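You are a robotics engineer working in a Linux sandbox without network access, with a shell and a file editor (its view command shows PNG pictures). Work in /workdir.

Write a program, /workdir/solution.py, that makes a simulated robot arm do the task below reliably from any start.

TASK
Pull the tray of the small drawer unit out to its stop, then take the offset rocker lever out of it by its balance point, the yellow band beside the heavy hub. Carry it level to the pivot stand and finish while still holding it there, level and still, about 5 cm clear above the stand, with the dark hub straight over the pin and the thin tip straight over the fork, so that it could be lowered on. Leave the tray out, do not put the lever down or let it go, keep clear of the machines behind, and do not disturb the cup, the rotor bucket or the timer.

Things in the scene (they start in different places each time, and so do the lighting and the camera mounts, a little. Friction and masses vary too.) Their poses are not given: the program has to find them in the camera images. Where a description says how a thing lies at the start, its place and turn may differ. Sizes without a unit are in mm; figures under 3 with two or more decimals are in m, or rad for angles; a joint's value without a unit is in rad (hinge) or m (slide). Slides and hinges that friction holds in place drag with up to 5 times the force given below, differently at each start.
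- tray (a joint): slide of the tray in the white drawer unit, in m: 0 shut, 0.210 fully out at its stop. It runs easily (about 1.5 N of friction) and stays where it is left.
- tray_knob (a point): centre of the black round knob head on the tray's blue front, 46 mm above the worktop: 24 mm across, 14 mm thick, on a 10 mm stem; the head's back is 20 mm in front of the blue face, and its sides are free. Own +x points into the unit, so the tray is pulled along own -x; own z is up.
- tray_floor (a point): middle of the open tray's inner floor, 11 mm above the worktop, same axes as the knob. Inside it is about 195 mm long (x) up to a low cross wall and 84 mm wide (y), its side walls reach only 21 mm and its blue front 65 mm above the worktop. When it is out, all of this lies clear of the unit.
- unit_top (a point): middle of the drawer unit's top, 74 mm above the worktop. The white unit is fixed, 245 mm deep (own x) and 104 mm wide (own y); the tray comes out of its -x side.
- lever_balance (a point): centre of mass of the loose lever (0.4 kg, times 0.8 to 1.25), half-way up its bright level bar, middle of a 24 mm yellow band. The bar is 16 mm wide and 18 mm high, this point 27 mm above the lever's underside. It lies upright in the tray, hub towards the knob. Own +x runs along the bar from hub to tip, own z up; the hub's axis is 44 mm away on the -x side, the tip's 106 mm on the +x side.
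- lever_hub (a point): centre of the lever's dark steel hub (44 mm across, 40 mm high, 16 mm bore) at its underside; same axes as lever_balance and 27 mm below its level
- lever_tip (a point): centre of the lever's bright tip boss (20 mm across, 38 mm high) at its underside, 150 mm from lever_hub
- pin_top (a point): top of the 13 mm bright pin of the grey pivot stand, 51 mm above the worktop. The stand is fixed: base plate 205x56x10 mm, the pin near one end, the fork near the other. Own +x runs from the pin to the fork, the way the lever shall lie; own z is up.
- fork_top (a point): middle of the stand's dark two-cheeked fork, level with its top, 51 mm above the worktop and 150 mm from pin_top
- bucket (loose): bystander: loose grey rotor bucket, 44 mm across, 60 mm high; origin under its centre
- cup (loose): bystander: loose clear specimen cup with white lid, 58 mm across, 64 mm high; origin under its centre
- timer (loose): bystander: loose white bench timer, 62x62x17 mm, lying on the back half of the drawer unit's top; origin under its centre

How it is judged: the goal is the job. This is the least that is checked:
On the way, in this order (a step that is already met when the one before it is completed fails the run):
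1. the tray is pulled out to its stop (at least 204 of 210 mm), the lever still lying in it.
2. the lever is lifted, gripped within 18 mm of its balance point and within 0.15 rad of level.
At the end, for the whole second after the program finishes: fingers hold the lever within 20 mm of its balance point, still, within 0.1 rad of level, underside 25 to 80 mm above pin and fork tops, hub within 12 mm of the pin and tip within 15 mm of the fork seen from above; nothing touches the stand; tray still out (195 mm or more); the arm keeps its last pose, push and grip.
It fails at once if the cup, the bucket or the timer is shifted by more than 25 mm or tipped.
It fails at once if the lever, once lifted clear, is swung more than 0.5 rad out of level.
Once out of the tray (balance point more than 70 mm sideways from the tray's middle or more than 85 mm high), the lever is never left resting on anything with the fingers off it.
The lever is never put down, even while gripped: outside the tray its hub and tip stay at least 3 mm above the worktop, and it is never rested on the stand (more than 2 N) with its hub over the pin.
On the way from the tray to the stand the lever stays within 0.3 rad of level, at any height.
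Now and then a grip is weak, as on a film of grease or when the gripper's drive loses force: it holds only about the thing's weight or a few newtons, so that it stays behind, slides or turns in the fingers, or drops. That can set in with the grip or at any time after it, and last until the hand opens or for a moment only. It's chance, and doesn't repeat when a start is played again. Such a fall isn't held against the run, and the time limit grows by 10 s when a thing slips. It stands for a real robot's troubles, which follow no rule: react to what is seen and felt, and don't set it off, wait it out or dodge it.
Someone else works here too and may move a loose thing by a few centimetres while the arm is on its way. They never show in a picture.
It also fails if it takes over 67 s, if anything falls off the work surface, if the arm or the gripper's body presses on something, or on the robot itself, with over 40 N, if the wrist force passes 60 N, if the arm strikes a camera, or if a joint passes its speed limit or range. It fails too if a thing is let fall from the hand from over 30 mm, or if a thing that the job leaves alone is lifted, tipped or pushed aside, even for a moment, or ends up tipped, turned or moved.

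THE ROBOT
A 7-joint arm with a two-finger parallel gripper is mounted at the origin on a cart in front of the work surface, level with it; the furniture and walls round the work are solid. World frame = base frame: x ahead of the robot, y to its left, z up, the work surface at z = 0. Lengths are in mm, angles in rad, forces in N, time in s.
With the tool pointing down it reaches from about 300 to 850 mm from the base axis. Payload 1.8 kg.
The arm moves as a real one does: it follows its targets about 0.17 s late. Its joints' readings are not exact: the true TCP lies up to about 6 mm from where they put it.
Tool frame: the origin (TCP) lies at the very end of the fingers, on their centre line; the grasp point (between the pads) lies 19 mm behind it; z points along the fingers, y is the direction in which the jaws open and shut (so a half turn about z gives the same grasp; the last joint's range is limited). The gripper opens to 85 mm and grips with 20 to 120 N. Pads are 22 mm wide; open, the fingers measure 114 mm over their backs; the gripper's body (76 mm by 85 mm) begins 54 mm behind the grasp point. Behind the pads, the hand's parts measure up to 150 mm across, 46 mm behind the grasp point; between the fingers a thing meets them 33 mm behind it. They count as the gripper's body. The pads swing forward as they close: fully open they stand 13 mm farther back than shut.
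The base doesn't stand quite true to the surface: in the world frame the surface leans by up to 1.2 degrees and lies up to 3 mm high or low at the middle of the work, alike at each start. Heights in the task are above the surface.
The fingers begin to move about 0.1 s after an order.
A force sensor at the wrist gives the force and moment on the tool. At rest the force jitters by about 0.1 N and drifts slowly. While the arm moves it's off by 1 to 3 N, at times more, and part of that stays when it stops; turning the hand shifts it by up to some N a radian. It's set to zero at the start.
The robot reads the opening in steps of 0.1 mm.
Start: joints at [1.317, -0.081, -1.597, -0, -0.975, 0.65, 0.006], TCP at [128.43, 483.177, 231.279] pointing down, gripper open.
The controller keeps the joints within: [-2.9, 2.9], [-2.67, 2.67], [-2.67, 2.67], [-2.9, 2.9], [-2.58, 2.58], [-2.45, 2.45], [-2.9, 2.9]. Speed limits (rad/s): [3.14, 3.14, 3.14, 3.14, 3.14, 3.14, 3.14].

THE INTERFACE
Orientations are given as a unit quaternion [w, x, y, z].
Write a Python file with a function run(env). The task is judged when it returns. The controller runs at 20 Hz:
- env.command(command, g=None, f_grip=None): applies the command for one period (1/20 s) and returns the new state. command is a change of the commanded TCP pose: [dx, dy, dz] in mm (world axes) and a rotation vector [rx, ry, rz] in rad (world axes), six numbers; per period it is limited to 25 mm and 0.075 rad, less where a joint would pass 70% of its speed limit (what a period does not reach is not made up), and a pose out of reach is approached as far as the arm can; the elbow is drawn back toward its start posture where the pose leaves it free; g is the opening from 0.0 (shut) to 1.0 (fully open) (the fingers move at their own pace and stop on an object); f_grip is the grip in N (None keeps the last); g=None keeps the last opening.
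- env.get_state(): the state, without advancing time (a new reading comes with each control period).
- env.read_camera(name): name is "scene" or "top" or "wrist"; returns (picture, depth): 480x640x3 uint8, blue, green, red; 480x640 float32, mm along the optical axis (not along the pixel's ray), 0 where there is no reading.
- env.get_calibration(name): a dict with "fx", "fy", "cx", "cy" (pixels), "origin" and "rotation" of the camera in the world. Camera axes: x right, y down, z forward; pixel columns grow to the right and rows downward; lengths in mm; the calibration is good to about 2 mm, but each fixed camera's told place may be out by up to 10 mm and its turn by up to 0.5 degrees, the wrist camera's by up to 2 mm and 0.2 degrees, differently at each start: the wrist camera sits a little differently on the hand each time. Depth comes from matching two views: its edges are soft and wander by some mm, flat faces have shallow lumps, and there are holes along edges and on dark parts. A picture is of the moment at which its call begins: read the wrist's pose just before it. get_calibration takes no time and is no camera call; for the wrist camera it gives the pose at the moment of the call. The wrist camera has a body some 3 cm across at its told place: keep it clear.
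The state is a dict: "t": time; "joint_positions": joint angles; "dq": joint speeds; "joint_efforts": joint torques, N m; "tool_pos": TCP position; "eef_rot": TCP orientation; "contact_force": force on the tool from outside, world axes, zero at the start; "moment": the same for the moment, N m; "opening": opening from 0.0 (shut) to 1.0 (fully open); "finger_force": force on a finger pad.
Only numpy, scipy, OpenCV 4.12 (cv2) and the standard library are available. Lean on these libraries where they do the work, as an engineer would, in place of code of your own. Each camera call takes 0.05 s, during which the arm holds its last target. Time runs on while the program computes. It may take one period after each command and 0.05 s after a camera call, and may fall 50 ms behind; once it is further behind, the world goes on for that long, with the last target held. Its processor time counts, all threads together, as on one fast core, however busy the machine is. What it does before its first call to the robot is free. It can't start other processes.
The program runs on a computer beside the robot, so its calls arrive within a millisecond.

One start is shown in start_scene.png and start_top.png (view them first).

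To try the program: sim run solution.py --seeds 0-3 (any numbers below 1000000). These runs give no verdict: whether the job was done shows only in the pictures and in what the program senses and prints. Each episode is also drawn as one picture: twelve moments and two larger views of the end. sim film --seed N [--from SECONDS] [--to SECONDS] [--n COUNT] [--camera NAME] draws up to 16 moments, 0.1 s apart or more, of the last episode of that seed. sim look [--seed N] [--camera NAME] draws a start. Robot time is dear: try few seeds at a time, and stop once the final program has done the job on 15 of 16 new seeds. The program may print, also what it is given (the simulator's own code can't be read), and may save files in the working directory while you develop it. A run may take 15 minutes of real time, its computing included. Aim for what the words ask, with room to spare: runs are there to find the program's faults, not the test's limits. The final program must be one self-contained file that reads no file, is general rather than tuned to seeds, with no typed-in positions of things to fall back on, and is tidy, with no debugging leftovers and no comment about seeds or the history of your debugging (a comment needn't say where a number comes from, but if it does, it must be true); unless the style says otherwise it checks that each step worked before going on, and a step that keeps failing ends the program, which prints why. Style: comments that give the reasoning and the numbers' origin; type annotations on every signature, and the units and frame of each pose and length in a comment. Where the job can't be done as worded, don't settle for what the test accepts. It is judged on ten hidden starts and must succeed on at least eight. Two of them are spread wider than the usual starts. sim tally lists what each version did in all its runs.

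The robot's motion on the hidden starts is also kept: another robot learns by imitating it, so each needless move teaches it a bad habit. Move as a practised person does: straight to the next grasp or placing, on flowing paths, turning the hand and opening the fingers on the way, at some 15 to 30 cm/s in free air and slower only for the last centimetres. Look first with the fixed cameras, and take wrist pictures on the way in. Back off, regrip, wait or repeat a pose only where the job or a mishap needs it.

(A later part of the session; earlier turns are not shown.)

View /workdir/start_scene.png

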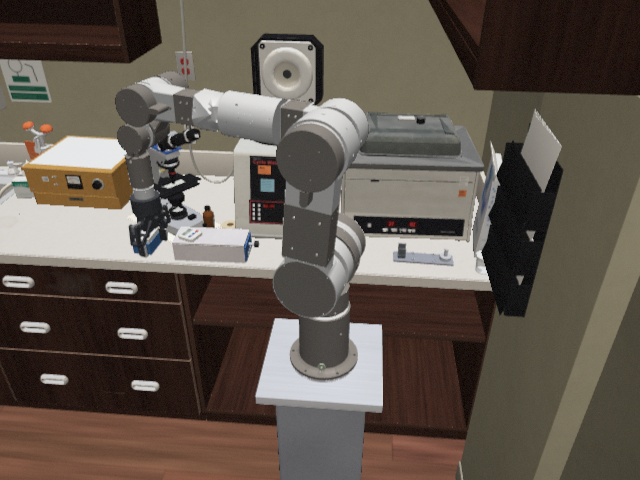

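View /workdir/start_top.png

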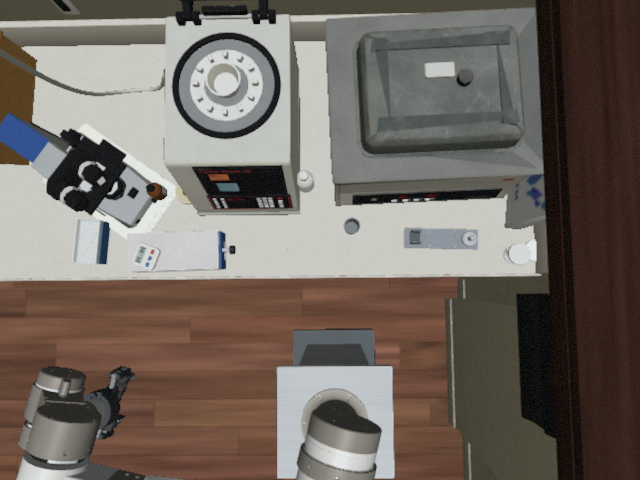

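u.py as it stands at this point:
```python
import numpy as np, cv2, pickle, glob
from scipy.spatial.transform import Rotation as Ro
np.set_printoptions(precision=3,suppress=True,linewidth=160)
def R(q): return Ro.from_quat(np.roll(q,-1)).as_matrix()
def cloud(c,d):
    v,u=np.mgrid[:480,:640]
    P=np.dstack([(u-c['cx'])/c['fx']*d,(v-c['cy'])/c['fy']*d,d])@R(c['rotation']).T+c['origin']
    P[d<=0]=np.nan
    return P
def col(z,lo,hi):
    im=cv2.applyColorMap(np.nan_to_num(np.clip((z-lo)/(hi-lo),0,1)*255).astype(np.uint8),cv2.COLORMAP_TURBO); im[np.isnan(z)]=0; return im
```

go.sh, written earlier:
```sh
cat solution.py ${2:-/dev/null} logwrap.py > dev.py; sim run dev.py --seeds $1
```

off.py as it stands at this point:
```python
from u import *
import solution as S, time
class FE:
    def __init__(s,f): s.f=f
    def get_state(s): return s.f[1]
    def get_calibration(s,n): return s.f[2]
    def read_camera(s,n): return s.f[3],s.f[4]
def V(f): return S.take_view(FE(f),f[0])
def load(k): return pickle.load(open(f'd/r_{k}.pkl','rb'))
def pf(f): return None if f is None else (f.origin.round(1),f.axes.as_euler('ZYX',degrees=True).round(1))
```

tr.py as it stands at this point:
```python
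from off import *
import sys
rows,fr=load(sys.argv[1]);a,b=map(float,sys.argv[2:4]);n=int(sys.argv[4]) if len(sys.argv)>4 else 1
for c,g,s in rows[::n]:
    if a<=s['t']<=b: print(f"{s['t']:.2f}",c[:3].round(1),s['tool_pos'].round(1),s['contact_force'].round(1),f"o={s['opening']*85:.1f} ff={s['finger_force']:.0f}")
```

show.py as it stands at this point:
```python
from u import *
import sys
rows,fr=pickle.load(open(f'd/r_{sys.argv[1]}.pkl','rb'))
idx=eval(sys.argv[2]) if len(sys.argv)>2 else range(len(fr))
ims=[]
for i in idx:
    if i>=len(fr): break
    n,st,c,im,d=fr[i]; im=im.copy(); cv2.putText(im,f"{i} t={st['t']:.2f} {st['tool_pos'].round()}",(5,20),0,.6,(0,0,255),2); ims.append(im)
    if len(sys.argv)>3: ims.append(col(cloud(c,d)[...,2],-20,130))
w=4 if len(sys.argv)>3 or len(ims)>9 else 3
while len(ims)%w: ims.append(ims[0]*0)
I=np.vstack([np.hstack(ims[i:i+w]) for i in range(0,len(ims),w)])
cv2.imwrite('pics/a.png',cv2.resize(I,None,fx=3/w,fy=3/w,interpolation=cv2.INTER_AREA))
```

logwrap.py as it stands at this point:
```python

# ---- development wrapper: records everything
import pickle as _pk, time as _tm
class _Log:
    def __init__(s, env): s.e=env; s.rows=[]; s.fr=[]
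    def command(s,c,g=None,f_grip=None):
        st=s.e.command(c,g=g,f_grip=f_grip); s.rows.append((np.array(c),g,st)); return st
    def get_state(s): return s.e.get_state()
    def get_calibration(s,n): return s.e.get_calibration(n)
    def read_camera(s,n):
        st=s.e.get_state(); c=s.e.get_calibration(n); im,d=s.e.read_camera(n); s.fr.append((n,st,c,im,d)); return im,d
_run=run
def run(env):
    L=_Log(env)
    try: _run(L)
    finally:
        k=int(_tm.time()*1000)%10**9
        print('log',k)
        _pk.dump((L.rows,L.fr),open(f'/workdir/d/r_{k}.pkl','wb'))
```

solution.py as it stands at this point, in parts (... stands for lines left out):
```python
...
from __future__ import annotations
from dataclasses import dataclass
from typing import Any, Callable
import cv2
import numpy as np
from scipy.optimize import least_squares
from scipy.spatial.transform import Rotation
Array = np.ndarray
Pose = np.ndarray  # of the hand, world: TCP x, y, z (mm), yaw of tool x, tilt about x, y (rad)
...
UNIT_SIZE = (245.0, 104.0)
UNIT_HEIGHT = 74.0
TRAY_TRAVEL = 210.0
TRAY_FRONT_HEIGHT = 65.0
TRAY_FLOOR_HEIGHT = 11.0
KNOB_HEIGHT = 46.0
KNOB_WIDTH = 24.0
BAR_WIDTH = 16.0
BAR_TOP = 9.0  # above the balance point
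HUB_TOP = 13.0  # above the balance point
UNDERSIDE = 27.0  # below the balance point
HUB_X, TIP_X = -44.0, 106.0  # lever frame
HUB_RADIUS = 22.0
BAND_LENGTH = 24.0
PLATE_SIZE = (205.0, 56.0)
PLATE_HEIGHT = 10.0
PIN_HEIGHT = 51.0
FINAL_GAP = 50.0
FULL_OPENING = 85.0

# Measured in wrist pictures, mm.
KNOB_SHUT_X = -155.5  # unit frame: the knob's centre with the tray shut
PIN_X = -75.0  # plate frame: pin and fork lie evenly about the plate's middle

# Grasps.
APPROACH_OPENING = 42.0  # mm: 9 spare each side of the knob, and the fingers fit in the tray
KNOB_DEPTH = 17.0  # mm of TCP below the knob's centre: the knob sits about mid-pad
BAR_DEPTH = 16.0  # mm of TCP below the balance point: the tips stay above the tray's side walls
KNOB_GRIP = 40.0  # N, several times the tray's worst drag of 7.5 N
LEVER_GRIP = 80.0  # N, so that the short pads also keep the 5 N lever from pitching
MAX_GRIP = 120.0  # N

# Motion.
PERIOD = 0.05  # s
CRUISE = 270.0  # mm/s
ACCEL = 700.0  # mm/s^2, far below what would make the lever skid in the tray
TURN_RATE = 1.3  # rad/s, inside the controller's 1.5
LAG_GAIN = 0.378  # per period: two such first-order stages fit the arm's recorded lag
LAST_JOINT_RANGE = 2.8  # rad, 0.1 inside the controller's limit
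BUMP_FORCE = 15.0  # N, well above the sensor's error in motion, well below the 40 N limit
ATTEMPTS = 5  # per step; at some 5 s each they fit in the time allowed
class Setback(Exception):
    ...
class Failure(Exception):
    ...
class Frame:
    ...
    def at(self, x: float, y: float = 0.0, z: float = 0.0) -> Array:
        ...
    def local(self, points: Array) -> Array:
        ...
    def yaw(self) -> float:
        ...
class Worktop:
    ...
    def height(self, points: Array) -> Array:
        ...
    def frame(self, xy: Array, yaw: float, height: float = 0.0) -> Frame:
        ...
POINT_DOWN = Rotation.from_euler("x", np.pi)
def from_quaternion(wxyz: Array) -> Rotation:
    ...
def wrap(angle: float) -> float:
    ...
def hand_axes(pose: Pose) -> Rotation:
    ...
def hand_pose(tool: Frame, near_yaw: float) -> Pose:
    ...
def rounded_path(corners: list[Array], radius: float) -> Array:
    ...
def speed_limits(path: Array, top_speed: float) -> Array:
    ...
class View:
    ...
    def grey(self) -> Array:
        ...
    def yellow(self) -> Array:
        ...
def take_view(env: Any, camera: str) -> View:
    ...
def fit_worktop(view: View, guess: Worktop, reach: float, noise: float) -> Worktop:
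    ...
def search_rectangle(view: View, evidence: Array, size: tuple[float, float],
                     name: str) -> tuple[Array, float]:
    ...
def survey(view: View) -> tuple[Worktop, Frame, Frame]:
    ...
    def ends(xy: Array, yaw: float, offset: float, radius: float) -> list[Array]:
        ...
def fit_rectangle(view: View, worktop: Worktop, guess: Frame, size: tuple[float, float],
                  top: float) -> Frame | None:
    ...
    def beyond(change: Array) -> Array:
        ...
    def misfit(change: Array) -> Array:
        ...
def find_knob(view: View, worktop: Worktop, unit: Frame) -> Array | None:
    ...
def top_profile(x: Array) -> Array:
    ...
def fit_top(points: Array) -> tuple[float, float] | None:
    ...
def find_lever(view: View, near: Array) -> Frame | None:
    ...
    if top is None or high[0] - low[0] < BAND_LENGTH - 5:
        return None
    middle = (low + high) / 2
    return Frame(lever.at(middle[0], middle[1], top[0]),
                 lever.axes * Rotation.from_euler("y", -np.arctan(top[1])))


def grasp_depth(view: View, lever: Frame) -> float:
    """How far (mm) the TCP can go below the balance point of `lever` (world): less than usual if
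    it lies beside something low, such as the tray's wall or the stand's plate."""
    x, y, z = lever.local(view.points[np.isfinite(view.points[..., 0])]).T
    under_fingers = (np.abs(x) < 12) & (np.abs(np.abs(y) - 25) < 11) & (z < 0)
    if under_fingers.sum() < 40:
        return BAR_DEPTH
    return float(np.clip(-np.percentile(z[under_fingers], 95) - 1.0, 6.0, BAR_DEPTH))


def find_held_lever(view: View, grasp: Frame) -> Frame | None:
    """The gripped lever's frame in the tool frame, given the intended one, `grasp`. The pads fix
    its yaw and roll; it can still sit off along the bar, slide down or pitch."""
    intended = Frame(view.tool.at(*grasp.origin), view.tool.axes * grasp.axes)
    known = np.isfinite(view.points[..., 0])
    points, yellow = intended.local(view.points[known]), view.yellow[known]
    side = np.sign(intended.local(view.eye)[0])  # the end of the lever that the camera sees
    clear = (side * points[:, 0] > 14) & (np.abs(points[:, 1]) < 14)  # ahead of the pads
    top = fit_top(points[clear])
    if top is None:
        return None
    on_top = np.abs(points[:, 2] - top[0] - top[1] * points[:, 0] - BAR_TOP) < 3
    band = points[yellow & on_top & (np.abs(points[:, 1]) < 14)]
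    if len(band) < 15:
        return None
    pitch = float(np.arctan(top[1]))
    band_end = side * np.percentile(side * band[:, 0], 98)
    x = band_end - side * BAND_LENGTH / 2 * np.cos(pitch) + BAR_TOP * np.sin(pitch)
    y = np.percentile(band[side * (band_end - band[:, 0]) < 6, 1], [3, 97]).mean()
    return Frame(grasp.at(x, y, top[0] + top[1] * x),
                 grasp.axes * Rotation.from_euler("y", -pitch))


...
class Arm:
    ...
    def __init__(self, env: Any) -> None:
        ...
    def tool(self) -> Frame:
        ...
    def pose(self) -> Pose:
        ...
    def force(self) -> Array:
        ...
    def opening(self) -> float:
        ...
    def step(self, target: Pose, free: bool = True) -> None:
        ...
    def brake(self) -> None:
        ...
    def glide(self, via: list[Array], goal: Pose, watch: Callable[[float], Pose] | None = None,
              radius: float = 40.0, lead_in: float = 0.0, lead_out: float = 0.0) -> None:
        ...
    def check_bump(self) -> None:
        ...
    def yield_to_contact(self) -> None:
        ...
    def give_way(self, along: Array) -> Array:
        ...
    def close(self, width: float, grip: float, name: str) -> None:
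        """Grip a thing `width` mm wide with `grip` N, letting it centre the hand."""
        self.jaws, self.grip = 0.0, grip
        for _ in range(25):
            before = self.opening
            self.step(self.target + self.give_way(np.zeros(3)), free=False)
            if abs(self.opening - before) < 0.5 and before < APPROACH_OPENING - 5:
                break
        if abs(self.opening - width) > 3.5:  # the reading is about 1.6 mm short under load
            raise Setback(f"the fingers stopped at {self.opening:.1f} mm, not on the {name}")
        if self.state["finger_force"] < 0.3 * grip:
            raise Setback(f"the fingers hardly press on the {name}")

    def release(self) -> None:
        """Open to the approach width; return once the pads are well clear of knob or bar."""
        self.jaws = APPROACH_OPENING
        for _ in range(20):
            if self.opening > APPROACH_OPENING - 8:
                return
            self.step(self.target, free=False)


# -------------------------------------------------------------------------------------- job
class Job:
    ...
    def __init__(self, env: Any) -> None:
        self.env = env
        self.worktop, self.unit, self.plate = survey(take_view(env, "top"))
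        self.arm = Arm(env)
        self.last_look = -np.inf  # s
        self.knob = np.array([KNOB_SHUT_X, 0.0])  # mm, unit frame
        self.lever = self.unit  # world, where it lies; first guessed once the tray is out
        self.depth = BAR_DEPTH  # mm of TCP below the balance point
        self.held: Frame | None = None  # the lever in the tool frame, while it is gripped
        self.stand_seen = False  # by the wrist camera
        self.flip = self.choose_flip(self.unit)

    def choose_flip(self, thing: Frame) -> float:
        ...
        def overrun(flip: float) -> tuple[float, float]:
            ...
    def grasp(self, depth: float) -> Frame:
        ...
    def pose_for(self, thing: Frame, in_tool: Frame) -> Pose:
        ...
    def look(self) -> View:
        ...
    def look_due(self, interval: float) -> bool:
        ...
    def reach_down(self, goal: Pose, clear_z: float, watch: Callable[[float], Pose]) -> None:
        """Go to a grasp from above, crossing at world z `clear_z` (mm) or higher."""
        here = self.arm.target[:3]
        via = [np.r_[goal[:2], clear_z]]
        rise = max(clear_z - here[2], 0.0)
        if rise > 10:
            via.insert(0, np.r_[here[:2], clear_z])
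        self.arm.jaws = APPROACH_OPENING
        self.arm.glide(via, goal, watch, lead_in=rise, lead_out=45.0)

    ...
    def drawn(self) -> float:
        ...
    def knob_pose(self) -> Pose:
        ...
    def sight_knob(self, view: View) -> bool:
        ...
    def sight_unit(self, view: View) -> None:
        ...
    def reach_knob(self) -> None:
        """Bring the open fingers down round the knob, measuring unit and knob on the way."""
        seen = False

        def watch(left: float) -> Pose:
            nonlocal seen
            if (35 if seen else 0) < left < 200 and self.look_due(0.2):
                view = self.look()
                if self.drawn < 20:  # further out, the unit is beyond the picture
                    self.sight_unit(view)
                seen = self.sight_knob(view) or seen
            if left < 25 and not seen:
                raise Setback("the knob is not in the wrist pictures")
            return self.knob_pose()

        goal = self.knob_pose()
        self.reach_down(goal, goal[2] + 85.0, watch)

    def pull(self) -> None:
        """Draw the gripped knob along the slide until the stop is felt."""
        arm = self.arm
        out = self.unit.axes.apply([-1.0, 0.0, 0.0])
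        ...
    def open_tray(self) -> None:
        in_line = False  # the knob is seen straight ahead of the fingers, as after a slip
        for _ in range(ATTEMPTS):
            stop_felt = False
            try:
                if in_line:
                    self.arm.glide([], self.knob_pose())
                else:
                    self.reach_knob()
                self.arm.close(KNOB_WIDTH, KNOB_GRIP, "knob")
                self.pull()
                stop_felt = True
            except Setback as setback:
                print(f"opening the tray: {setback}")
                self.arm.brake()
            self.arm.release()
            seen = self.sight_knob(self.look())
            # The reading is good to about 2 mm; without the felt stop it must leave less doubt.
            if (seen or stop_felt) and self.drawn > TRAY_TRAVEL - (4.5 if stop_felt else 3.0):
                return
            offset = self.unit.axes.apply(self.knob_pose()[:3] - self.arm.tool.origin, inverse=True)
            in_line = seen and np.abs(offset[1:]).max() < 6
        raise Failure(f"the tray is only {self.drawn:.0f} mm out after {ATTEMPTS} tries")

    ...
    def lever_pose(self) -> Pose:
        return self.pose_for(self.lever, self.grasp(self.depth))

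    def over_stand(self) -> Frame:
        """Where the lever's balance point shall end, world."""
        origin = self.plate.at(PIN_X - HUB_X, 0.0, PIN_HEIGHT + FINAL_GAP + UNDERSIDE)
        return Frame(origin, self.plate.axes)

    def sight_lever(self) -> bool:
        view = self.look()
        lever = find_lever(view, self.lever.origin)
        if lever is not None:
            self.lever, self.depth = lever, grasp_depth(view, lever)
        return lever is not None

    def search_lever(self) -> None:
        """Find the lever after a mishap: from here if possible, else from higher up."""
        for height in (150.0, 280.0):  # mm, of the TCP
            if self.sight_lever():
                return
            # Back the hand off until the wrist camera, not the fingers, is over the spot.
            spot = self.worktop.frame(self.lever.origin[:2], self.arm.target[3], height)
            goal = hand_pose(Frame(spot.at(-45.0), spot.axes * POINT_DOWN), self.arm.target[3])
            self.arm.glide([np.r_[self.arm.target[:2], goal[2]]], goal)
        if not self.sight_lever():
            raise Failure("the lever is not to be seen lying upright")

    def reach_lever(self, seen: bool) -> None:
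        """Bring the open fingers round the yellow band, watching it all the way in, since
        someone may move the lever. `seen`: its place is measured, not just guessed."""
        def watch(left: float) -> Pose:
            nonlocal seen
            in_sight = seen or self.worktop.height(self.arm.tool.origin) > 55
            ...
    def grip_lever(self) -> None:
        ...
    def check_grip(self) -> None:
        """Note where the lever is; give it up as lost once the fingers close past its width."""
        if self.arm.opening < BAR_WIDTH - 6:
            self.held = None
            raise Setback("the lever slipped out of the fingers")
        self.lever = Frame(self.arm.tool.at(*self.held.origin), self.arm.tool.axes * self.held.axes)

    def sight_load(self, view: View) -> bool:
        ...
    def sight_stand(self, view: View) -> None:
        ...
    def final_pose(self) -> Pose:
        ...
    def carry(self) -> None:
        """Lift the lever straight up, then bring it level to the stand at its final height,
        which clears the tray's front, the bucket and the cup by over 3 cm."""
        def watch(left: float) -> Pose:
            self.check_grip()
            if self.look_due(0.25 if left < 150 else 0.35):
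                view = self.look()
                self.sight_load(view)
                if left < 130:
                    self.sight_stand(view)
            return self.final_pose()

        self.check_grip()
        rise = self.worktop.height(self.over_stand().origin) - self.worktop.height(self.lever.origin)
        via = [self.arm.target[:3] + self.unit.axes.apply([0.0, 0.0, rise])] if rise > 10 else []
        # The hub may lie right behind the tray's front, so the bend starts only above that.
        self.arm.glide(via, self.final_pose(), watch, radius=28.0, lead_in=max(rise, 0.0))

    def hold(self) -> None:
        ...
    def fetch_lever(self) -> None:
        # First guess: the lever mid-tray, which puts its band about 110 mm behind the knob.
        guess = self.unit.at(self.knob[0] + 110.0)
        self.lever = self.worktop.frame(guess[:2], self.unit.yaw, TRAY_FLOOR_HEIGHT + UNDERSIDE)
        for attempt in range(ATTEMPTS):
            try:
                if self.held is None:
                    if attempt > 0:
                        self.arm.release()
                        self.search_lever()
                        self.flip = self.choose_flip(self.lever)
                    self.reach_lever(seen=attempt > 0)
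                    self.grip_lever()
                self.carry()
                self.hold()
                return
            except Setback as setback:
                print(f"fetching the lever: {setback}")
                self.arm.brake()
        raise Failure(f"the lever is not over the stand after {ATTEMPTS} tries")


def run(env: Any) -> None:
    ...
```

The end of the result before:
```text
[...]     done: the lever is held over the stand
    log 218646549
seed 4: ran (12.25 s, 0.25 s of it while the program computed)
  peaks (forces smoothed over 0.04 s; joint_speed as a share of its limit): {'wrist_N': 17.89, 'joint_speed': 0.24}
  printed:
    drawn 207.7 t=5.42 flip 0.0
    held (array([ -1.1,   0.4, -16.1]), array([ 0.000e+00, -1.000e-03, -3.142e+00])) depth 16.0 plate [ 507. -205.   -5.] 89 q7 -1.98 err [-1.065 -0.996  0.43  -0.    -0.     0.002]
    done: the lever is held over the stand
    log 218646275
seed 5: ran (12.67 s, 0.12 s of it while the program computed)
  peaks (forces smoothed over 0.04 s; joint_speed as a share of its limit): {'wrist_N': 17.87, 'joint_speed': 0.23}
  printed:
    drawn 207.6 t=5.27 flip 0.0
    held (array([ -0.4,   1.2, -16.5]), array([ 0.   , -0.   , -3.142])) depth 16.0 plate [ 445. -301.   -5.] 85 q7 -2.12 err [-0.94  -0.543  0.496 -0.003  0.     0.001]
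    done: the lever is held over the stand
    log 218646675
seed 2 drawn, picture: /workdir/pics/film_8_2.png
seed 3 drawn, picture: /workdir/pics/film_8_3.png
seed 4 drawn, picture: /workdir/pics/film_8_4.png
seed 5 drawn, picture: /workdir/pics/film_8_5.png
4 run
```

```bash
cd /workdir; sed -i 's/KNOB_SHUT_X = -155.5/KNOB_SHUT_X = -155.0/' solution.py; python3 tr.py 218649952 5.0 8.8
cat > inj.py <<'E'
# development only: opens the fingers for a moment to mimic a failed grip
_cmd=Arm.step; _state={'k':0,'l':0}
class _Inj:
    def __init__(s,e): s.e=e; s.n=0; s.y0=None; s.kdone=not KNOB_AT; s.ldone=False
    def __getattr__(s,n): return getattr(s.e,n)
    def command(s,c,g=None,f_grip=None):
        st=s.e.get_state(); o=st['opening']*85; p=st['tool_pos']
        if g==0 and 20<o<25 and st['finger_force']>5 and not s.kdone:
            s.y0=s.y0 or p[1]
            if s.y0-p[1]>KNOB_AT: s.kdone=True; s.n=4; s.g=.33
        if g==0 and 12<o<17 and st['finger_force']>5 and not s.ldone and DROP(p): s.ldone=True; s.n=4; s.g=.24; print('inject drop',p.round(),st['t'])
        if s.n: s.n-=1; g=s.g
        return s.e.command(c,g=g,f_grip=f_grip)
_r0=run
def run(env): _r0(_Inj(env))
E
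(cat dbg.py inj.py; echo "KNOB_AT=80; DROP=lambda p:p[1]<-40") > x1.py; sh go.sh 7 x1.py
(cat dbg.py inj.py; echo "KNOB_AT=0; DROP=lambda p:p[2]>100 and p[1]<110") > x2.py; sh go.sh 8 x2.py
(cat dbg.py; echo "LAST_JOINT_RANGE=2.3") > x3.py; sh go.sh 15 x3.py
```

```text
5.02 [-0.1 -1.1 -0.1] [449.3  36.4  30.9] [-0.7  5.3 -4.8] o=22.4 ff=42
5.07 [-0.1 -1.1 -0.1] [449.2  34.6  30.9] [-0.6  5.  -4.3] o=22.4 ff=42
5.12 [-0.1 -1.1 -0. ] [449.1  33.5  30.8] [-0.3  7.3 -3.6] o=22.4 ff=42
5.17 [-0.1 -1.1 -0. ] [449.2  33.4  30.8] [-0.7 12.5 -4.2] o=22.4 ff=42
5.22 [0.3 6.5 0.1] [449.2  33.4  30.8] [-1.1 18.4 -3.7] o=22.4 ff=42
5.27 [0. 0. 0.] [449.2  33.4  30.8] [-0.5 18.1 -3.7] o=22.4 ff=42
5.32 [0. 0. 0.] [449.2  33.4  30.8] [-0.5 18.4 -3.4] o=22.4 ff=42
5.37 [0. 0. 0.] [448.8  29.9  30.9] [-1.4 -0.8 -1.2] o=28.4 ff=0
5.42 [0. 0. 0.] [450.4  28.5  31.4] [ 0.3 -1.1  0.1] o=35.7 ff=0
5.52 [0.  0.  1.8] [449.   29.4  31.1] [-0.8 -0.9 -0.2] o=41.9 ff=0
5.57 [-0.   0.2  2.9] [448.6  29.8  31.4] [-0.6  0.3 -0.3] o=42.1 ff=0
5.62 [0.  0.2 4. ] [448.7  30.3  32.3] [ 0.1  0.1 -0. ] o=42.1 ff=0
5.67 [0.  0.1 5.5] [448.   30.5  33.5] [ 0.7 -0.8 -1.2] o=42.1 ff=0
5.72 [0.1 0.5 7.3] [446.   30.9  35.5] [ 0.4 -0.5 -0.4] o=42.1 ff=0
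5.77 [0.4 1.8 9. ] [444.9  31.2  39.3] [-0.4 -1.1 -0.3] o=42.1 ff=0
5.82 [0.7 4.  9.1] [445.6  31.8  45.4] [ 0.1 -0.4 -2.2] o=42.1 ff=0
5.87 [0.7 5.8 6.8] [447.2  33.2  53.3] [-0.9 -3.2 -0.8] o=42.1 ff=0
5.92 [0.7 7.8 4.8] [449.1  35.8  62.2] [-0.6 -2.9  0.1] o=42.1 ff=0
6.02 [0.1 8.2 2.4] [453.   45.1  77.6] [-0.1  0.8  0.6] o=42.1 ff=0
6.07 [ 0.1 10.8 -0.1] [453.9  49.   82. ] [-0.7 -0.4  1.8] o=42.1 ff=0
6.12 [ 0.3 12.8 -0.8] [453.3  53.8  84.3] [-0.4 -1.8 -0. ] o=42.1 ff=0
6.22 [ 0.5 13.3 -0.7] [452.4  70.5  86.6] [ 0.1  0.8 -0.6] o=42.1 ff=0
6.27 [ 0.6 11.6 -1.3] [452.4  77.3  87.9] [-0.2 -3.4  0.2] o=42.1 ff=0
6.32 [ 0.6  9.7 -3.3] [452.6  85.9  88.6] [-0.1 -0.6  0.7] o=42.1 ff=0
6.42 [ 0.4  7.6 -5.1] [452.5 105.4  86.5] [-0.   0.8 -0.6] o=42.1 ff=0
6.47 [ 0.4  5.3 -6.8] [452.3 112.   84.8] [0.4 0.7 0.9] o=42.1 ff=0
6.52 [ 0.4  3.6 -8.9] [452.7 118.8  82.3] [ 0.9 -0.9  0.6] o=42.1 ff=0
6.62 [ 0.1  1.6 -8.2] [453.5 130.3  72.1] [ 0.1 -1.1 -1.5] o=42.1 ff=0
6.67 [ 0.   0.2 -6.7] [453.5 133.3  66.7] [-2.2 -0.9 -1.9] o=42.1 ff=0
6.72 [ 0.  -0.3 -5.5] [456.3 135.8  62.6] [ 1.7  1.2 -1.3] o=42.1 ff=0
6.82 [-0.1 -0.4 -4.6] [458.2 137.6  51.1] [3.3 1.1 0.5] o=42.1 ff=0
6.87 [-0.3 -0.3 -3.6] [455.5 137.   45.3] [-0.  -0.1  0.6] o=42.1 ff=0
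6.92 [-0.  -0.1 -2.8] [454.9 136.7  40.9] [-0.5 -0.5  1. ] o=42.1 ff=0
7.02 [-0.1  0.1 -2.2] [455.4 136.5  34. ] [ 0.8  0.  -0.3] o=42.1 ff=0
7.07 [-0.1  0.1 -1.7] [454.8 136.3  31.5] [-0.4  0.1 -0.2] o=42.1 ff=0
7.12 [-0.   0.1 -1.4] [454.9 136.3  29.5] [0.8 0.1 0.2] o=42.1 ff=0
7.17 [-0.   0.1 -1.1] [455.2 136.3  27.8] [ 0.7 -0.   0.1] o=42.1 ff=0
7.22 [-0.1  0.1  0.1] [455.2 136.4  26.1] [ 0.1  0.2 -0.1] o=42.1 ff=0
7.27 [-0.   0.1  0.1] [454.8 136.5  24.6] [-0.1 -0.7  0.6] o=42.1 ff=0
7.32 [0. 0. 0.] [454.4 136.5  23.6] [-1.1 -0.5 -0.5] o=42.1 ff=0
7.37 [0. 0. 0.] [454.3 136.6  23.1] [-0.5  0.1 -0.2] o=36.1 ff=0
7.42 [0. 0. 0.] [454.5 136.8  23.1] [ 0.2 -0.2 -0.4] o=28.8 ff=0
7.47 [0. 0. 0.] [454.7 136.9  23.1] [ 0.  -0.1 -0.1] o=21.4 ff=0
7.52 [0. 0. 0.] [455.  136.9  23.3] [ 0.5 -0.3  6.3] o=14.6 ff=72
7.57 [0.  0.  0.1] [455.6 137.   23.3] [ 1.7 -0.9 11.5] o=14.5 ff=81
7.67 [ 0.  -0.   1.8] [455.5 137.   23.3] [ 0.5 -0.3  1.9] o=14.5 ff=80
7.72 [-0.1  0.   2.7] [455.5 137.   23.3] [ 0.6 -0.2  1.8] o=14.5 ff=80
7.77 [-0.1 -0.   3.9] [455.5 137.   23.3] [ 0.4 -0.3  2.2] o=14.5 ff=80
7.82 [-0.  -0.   5.5] [455.5 137.   23.4] [ 0.8 -0.1  0.4] o=14.5 ff=80
7.87 [-0.  -0.   7.5] [454.1 136.7  23.6] [ 0.6  0.5 -5.9] o=14.5 ff=79
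7.92 [ 0.1 -0.   9.5] [449.4 135.3  25.5] [-1.4 -1.  -6.2] o=14.5 ff=79
8.02 [ 0.6  0.1 11.4] [446.8 134.6  37.1] [-2.7 -0.8 -4.4] o=14.5 ff=79
8.07 [ 0.8  0.1 12.9] [451.4 136.   45.2] [-0.3  1.  -3.7] o=14.5 ff=79
8.12 [ 0.3 -0.3 11.1] [454.1 136.7  53.9] [ 2.5  0.5 -4. ] o=14.5 ff=79
8.17 [ 0.3 -2.1  8.9] [453.8 136.7  63.9] [ 0.1 -1.7 -5.4] o=14.5 ff=79
8.22 [ 0.6 -3.9  6.5] [453.9 136.8  74.6] [-1.9 -1.  -5.1] o=14.5 ff=79
8.27 [ 0.9 -5.8  4.3] [455.5 137.2  85.3] [-1.2  1.2 -5.1] o=14.5 ff=79
8.37 [ 1.1 -8.2  2.3] [459.5 132.5 101.9] [ 0.2 -0.8 -3. ] o=14.5 ff=79
8.42 [  1.1 -10.3  -0.2] [459.7 129.4 105.9] [ 1.   0.6 -3.6] o=14.5 ff=79
8.47 [  1.4 -12.2  -0.8] [459.  124.3 107.8] [ 1.1  0.8 -4.2] o=14.5 ff=79
8.52 [  1.8 -13.9  -0.7] [458.9 116.  108.6] [-0.9 -0.3 -4.4] o=14.5 ff=79
8.57 [  2.  -13.8  -0.5] [460.1 106.5 109.3] [ 0.1  0.4 -6.2] o=14.5 ff=79
8.62 [  2.  -13.7  -0.4] [462.7  95.6 110.3] [-0.9  0.5 -7.1] o=14.5 ff=79
8.72 [  1.8 -13.6  -0.4] [467.4  70.8 110.7] [ 1.7 -2.8 -6.5] o=14.5 ff=79
8.77 [  1.6 -13.1  -0.4] [468.1  61.9 110.3] [-0.3  0.5 -6.3] o=14.5 ff=79
seed 7: stopped at 18.50 s: the program stopped with an error, or used up its computing time (18.5 s, 0.2 s of it while the program computed)
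  peaks (forces smoothed over 0.04 s; joint_speed as a share of its limit): {'wrist_N': 31.97, 'joint_speed': 0.25}
  printed:
    Traceback (most recent call last):
      File "/workdir/dev.py", line 930, in run
        _pk.dump((L.rows,L.fr),open(f'/workdir/d/r_{k}.pkl','wb'))
        ~~~~~~~~^^^^^^^^^^^^^^^^^^^^^^^^^^^^^^^^^^^^^^^^^^^^^^^^^^
    OSError: [Errno 27] File too large
    opening the tray: the knob slipped out of the fingers
    drawn 208.2 t=7.95 flip 0.0
    inject drop [488. -42. 109.] 12.0
    fetching the lever: the lever slipped out of the fingers
    fetching the lever: the hand bumped into something
    held (array([ -1.2,  -0.2, -13.6]), array([ 0.   ,  0.005, -3.142])) depth 14.5 plate [ 507. -266.   -4.] 108 q7 -2.40 err [-1.158e+00 -8.600e-01  4.710e-01 -1.000e-03 -0.000e+00  2.000e-03]
    done: the lever is held over the stand
    log 218721837
seed 7 drawn, picture: /workdir/pics/film_9_7.png
1 run
seed 8: stopped at 14.68 s: the program stopped with an error, or used up its computing time (14.68 s, 0.13 s of it while the program computed)
  peaks (forces smoothed over 0.04 s; joint_speed as a share of its limit): {'wrist_N': 17.91, 'joint_speed': 0.25}
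  printed:
    Traceback (most recent call last):
      File "/workdir/dev.py", line 930, in run
        _pk.dump((L.rows,L.fr),open(f'/workdir/d/r_{k}.pkl','wb'))
        ~~~~~~~~^^^^^^^^^^^^^^^^^^^^^^^^^^^^^^^^^^^^^^^^^^^^^^^^^^
    OSError: [Errno 27] File too large
    drawn 208.3 t=5.23 flip 0.0
    inject drop [484. 101. 115.] 8.7333
    fetching the lever: the lever slipped out of the fingers
    held (array([  1.4,  -0.7, -14.7]), array([ 0.   ,  0.004, -3.142])) depth 16.0 plate [ 497. -242.   -4.] 86 q7 -2.01 err [-3.980e-01 -1.286e+00 -2.230e-01 -2.000e-03 -0.000e+00  1.000e-03]
    done: the lever is held over the stand
    log 218764830
seed 8 drawn, picture: /workdir/pics/film_10_8.png
1 run
seed 15: ran (12.19 s, 0.09 s of it while the program computed)
  peaks (forces smoothed over 0.04 s; joint_speed as a share of its limit): {'wrist_N': 16.3, 'joint_speed': 0.27}
  printed:
    drawn 208.0 t=5.34 flip 0.0
    held (array([ -1.8,  -0.9, -15.5]), array([ 0.000e+00, -1.000e-03, -3.142e+00])) depth 16.0 plate [ 454. -192.   -2.] 102 q7 -2.22 err [-7.490e-01 -1.272e+00  9.560e-01 -1.000e-03  1.000e-03  1.000e-03]
    done: the lever is held over the stand
    log 218797182
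seed 15 drawn, picture: /workdir/pics/film_11_15.png
1 run
```

```bash
cd /workdir; sed -i 's/s.fr.append((n,st,c,im,d))/s.fr.append((n,st,c,im,d) if n!="wrist" else (n,st,c,im[::2,::2].copy(),d[::2,::2].copy()))/' logwrap.py
python3 - <<'E'
s=open('off.py').read()
s=s.replace("def load(k): return pickle.load(open(f'd/r_{k}.pkl','rb'))","""def load(k):
    rows,fr=pickle.load(open(f'd/r_{k}.pkl','rb'));up=lambda a:a if len(a)==480 else a.repeat(2,0).repeat(2,1)
    return rows,[f[:3]+(up(f[3]),up(f[4])) for f in fr]""")
open('off.py','w').write(s)
s=open('show.py').read().replace("from u import","from off import").replace("pickle.load(open(f'd/r_{sys.argv[1]}.pkl','rb'))","load(sys.argv[1])")
open('show.py','w').write(s)
E
sim film --seed 7 --from 11.9 --to 16.4 --n 16 --camera wrist; sim film --seed 8 --from 8.6 --to 12.3 --n 16 --camera wrist
```

```text
picture: /workdir/pics/part_0_7.png
picture: /workdir/pics/part_1_8.png
```

View /workdir/pics/part_0_7.png

View /workdir/pics/part_1_8.png

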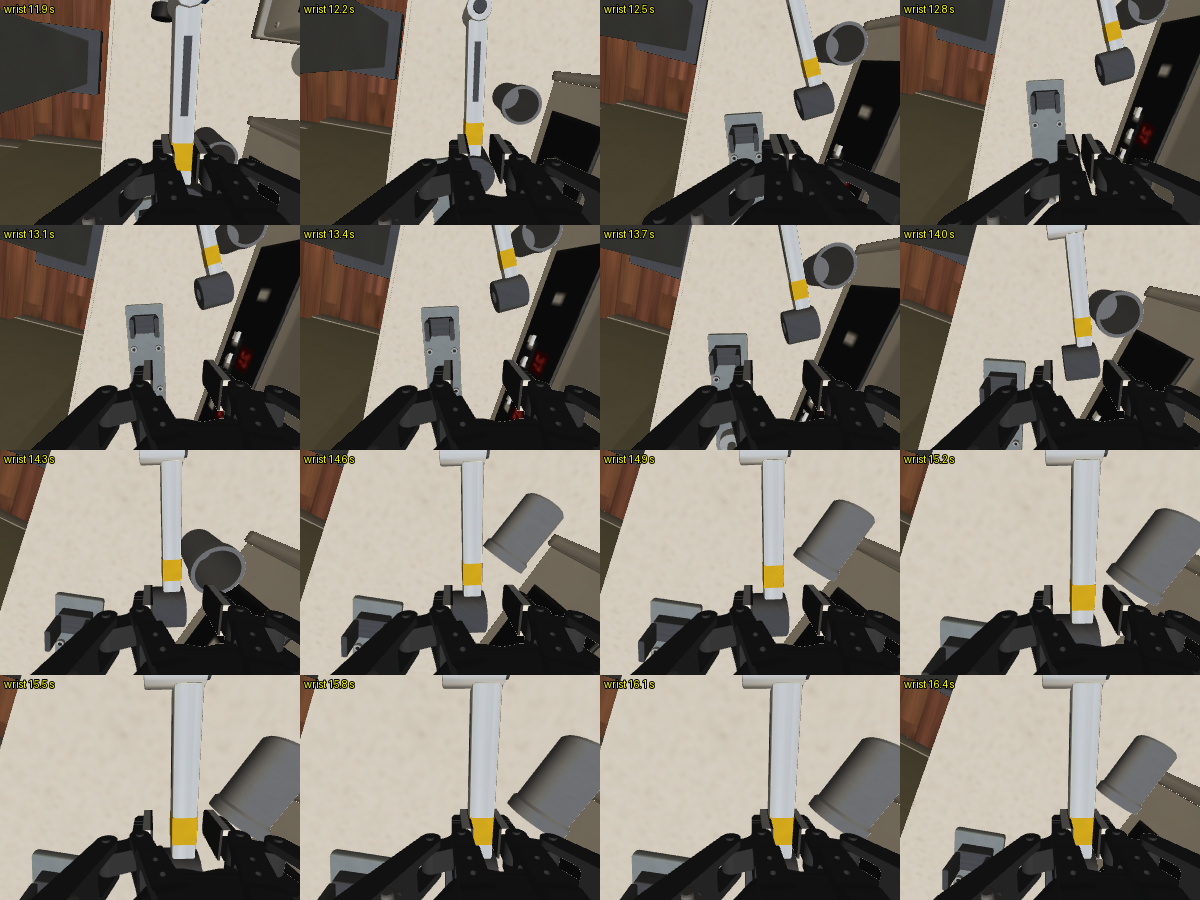

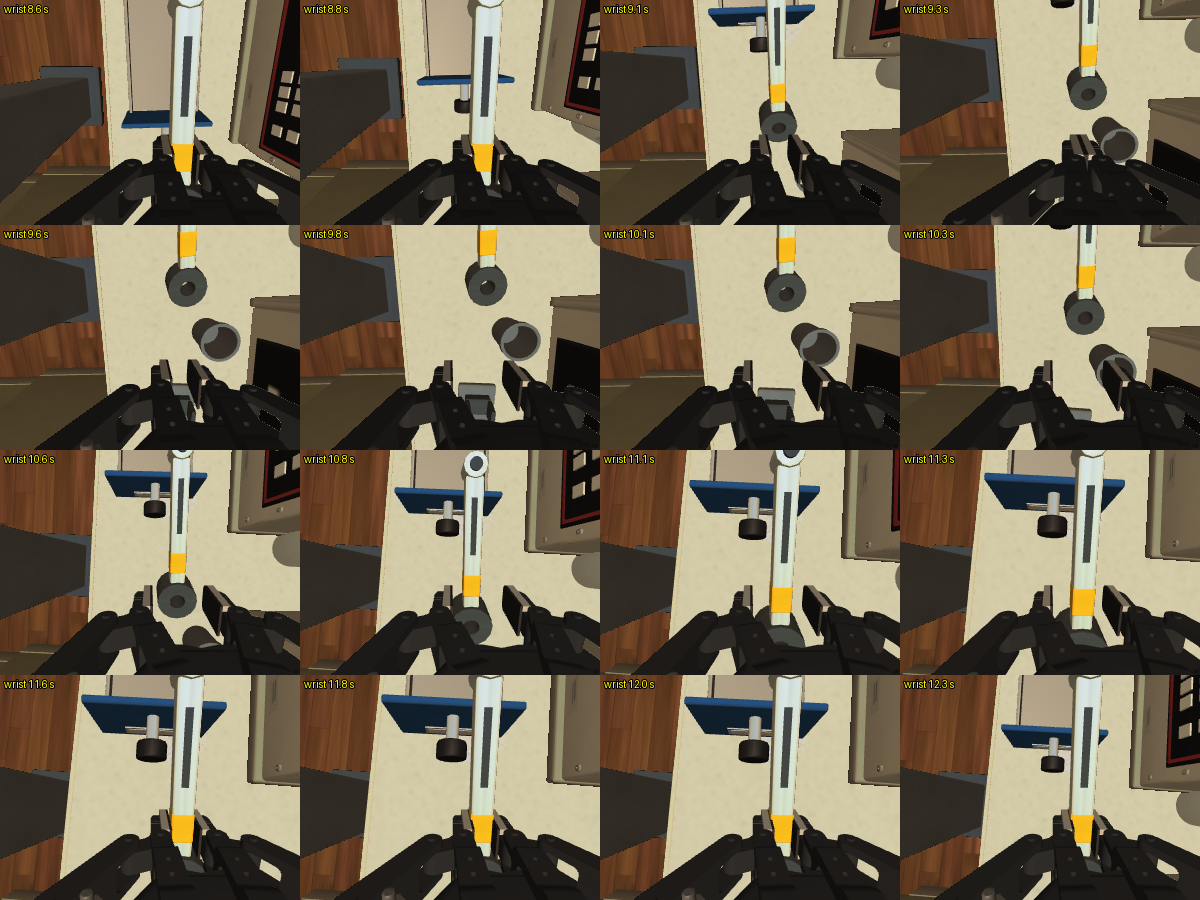

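```bash
cd /workdir; python3 - <<'E'
s=open('solution.py').read()
def rep(a,b):
    global s
    assert s.count(a)==1,a
    s=s.replace(a,b)
def between(a,b,new):
    global s
    i=s.index(a);j=s.index(b,i);s=s[:i]+new+s[j:]
between("def grasp_depth","def find_held_lever",'''def is_toppled(view: View, lever: Frame) -> bool:
    """Whether the hub of `lever` (world) stands too far above the bar: 14 mm on its side and
    18 mm upside down, against 4 mm upright."""
    x, y, z = lever.local(view.points[np.isfinite(view.points[..., 0])]).T
    hub = z[(np.abs(x - HUB_X) < 12) & (np.abs(y) < 20) & (z > 5) & (z < 32)]
    return len(hub) > 40 and np.median(hub) > HUB_TOP + 5


def plan_grasp(view: View, lever: Frame) -> tuple[float, float] | None:
    """Opening and depth of the TCP below the balance point (both mm) at which the fingers miss
    whatever stands beside `lever` (world). None if there is no room for them."""
    points = view.points[view.points[..., 2] < view.tool.origin[2] - 4]  # not the hand itself
    x, y, z = lever.local(points).T
    beside = (np.abs(x) < 16) & (np.abs(y) > 14) & (np.abs(y) < 80)
    for opening in (APPROACH_OPENING, TIGHT_OPENING):
        # A finger is 15 mm thick at its tip and gains at most 1 mm for every 2 mm of height.
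        room = 2 * np.maximum(np.abs(y[beside]) - opening / 2 - 15, 0) - z[beside]
        depth = np.sort(room)[15] if len(room) > 15 else BAR_DEPTH  # skip stray edge readings
        if depth > (BAR_DEPTH - 4 if opening == APPROACH_OPENING else 4.0):
            return opening, float(min(depth, BAR_DEPTH))
    return None


''')
rep('''KNOB_DEPTH =''','''TIGHT_OPENING = 26.0  # mm: 5 spare each side of the bar, for a lever with a close neighbour
KNOB_DEPTH =''')
rep('''        self.jaws, self.grip = 0.0, grip
''','''        self.jaws, self.grip = 0.0, grip
        start = self.opening
''')
rep("before < APPROACH_OPENING - 5","before < start - 2")
rep('''    def release(self) -> None:
        """Open to the approach width; return once the pads are well clear of knob or bar."""
        self.jaws = APPROACH_OPENING
        for _ in range(20):
            if self.opening > APPROACH_OPENING - 8:''','''    def release(self, gap: float) -> None:
        """Open to `gap` mm, returning a period before the fingers get there."""
        self.jaws = gap
        for _ in range(20):
            if self.opening > gap - 8:''')
rep("            self.arm.release()\n            seen","            self.arm.release(APPROACH_OPENING)\n            seen")
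rep("self.arm.release()","self.arm.release(self.spread)")
rep("        self.arm.jaws = APPROACH_OPENING\n        self.arm.glide(via","        self.arm.glide(via")
rep("        goal = self.knob_pose()\n","        self.arm.jaws = APPROACH_OPENING\n        goal = self.knob_pose()\n")
rep("        self.depth = BAR_DEPTH  #","        self.spread = APPROACH_OPENING  # mm between the pads on the way to the lever\n        self.depth = BAR_DEPTH  #")
rep("        self.stand_seen = False","        self.dropped = False  # the lever has fallen, so it may lie any way and beside anything\n        self.stand_seen = False")
between("    def sight_lever","    def search_lever",'''    def sight_lever(self) -> bool:
        view = self.look()
        lever = find_lever(view, self.lever.origin)
        if lever is None:
            return False
        self.lever = lever
        if self.dropped and is_toppled(view, lever):
            self.arm.brake()
            raise Failure("the lever fell over, and a grasp from above cannot right it")
        # Lower down, the hand could not be told from the lever's neighbours.
        if self.dropped and self.worktop.height(view.tool.origin) > TRAY_FRONT_HEIGHT + 5:
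            plan = plan_grasp(view, lever)
            if plan is None:
                self.arm.brake()
                raise Failure("the lever fell where the fingers would knock something")
            self.spread, self.depth = plan
            self.arm.jaws = self.spread
        return True

''')
rep('''            self.held = None
            raise''','''            self.held, self.dropped = None, True
            raise''')
rep("is not to be seen lying upright","is nowhere to be seen")
open('solution.py','w').write(s)
E
(cat dbg.py; echo "LAST_JOINT_RANGE=2.3") > x3.py; sh go.sh 20 x3.py;  sh go.sh 7 x1.py
(cat dbg.py inj.py; echo "KNOB_AT=195; DROP=lambda p:p[2]>45") > x2.py; sh go.sh 9 x2.py
```

```text
seed 20: ran (14.33 s, 0.13 s of it while the program computed)
  peaks (forces smoothed over 0.04 s; joint_speed as a share of its limit): {'wrist_N': 17.93, 'joint_speed': 0.32}
  printed:
    drawn 209.1 t=7.08 flip 3.1
    held (array([ -1.9,   0.9, -15.6]), array([-3.142, -0.007,  3.142])) depth 16.0 plate [ 510. -277.   -4.] 120 q7 0.53 err [-1.472 -0.915 -0.039 -0.003  0.002  0.002]
    done: the lever is held over the stand
    log 218925863
seed 20 drawn, picture: /workdir/pics/film_12_20.png
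1 run
seed 7: ran (14.23 s, 0.08 s of it while the program computed)
  peaks (forces smoothed over 0.04 s; joint_speed as a share of its limit): {'wrist_N': 16.87, 'joint_speed': 0.25}
  printed:
    opening the tray: the knob slipped out of the fingers
    drawn 208.1 t=7.78 flip 0.0
    inject drop [488. -42. 109.] 11.8833
    fetching the lever: the lever slipped out of the fingers
    held None depth 16.0 plate [ 515. -264.   -4.] 108 q7 -2.22 err None
    stopped: the lever fell over, and a grasp from above cannot right it
    log 218953001
seed 7 drawn, picture: /workdir/pics/film_13_7.png
1 run
seed 9: ran (16.09 s, 0.14 s of it while the program computed)
  peaks (forces smoothed over 0.04 s; joint_speed as a share of its limit): {'wrist_N': 18.22, 'joint_speed': 0.24}
  printed:
    drawn 208.4 t=5.59 flip 0.0
    inject drop [467. 198.  47.] 8.2417
    fetching the lever: the lever slipped out of the fingers
    held (array([ -1.3,   1. , -14.7]), array([ 0.000e+00, -1.000e-03, -3.142e+00])) depth 16.0 plate [ 484. -227.   -2.] 83 q7 -1.93 err [-0.921 -0.253  0.577 -0.003  0.001  0.001]
    done: the lever is held over the stand
    log 219009828
seed 9 drawn, picture: /workdir/pics/film_14_9.png
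1 run
```

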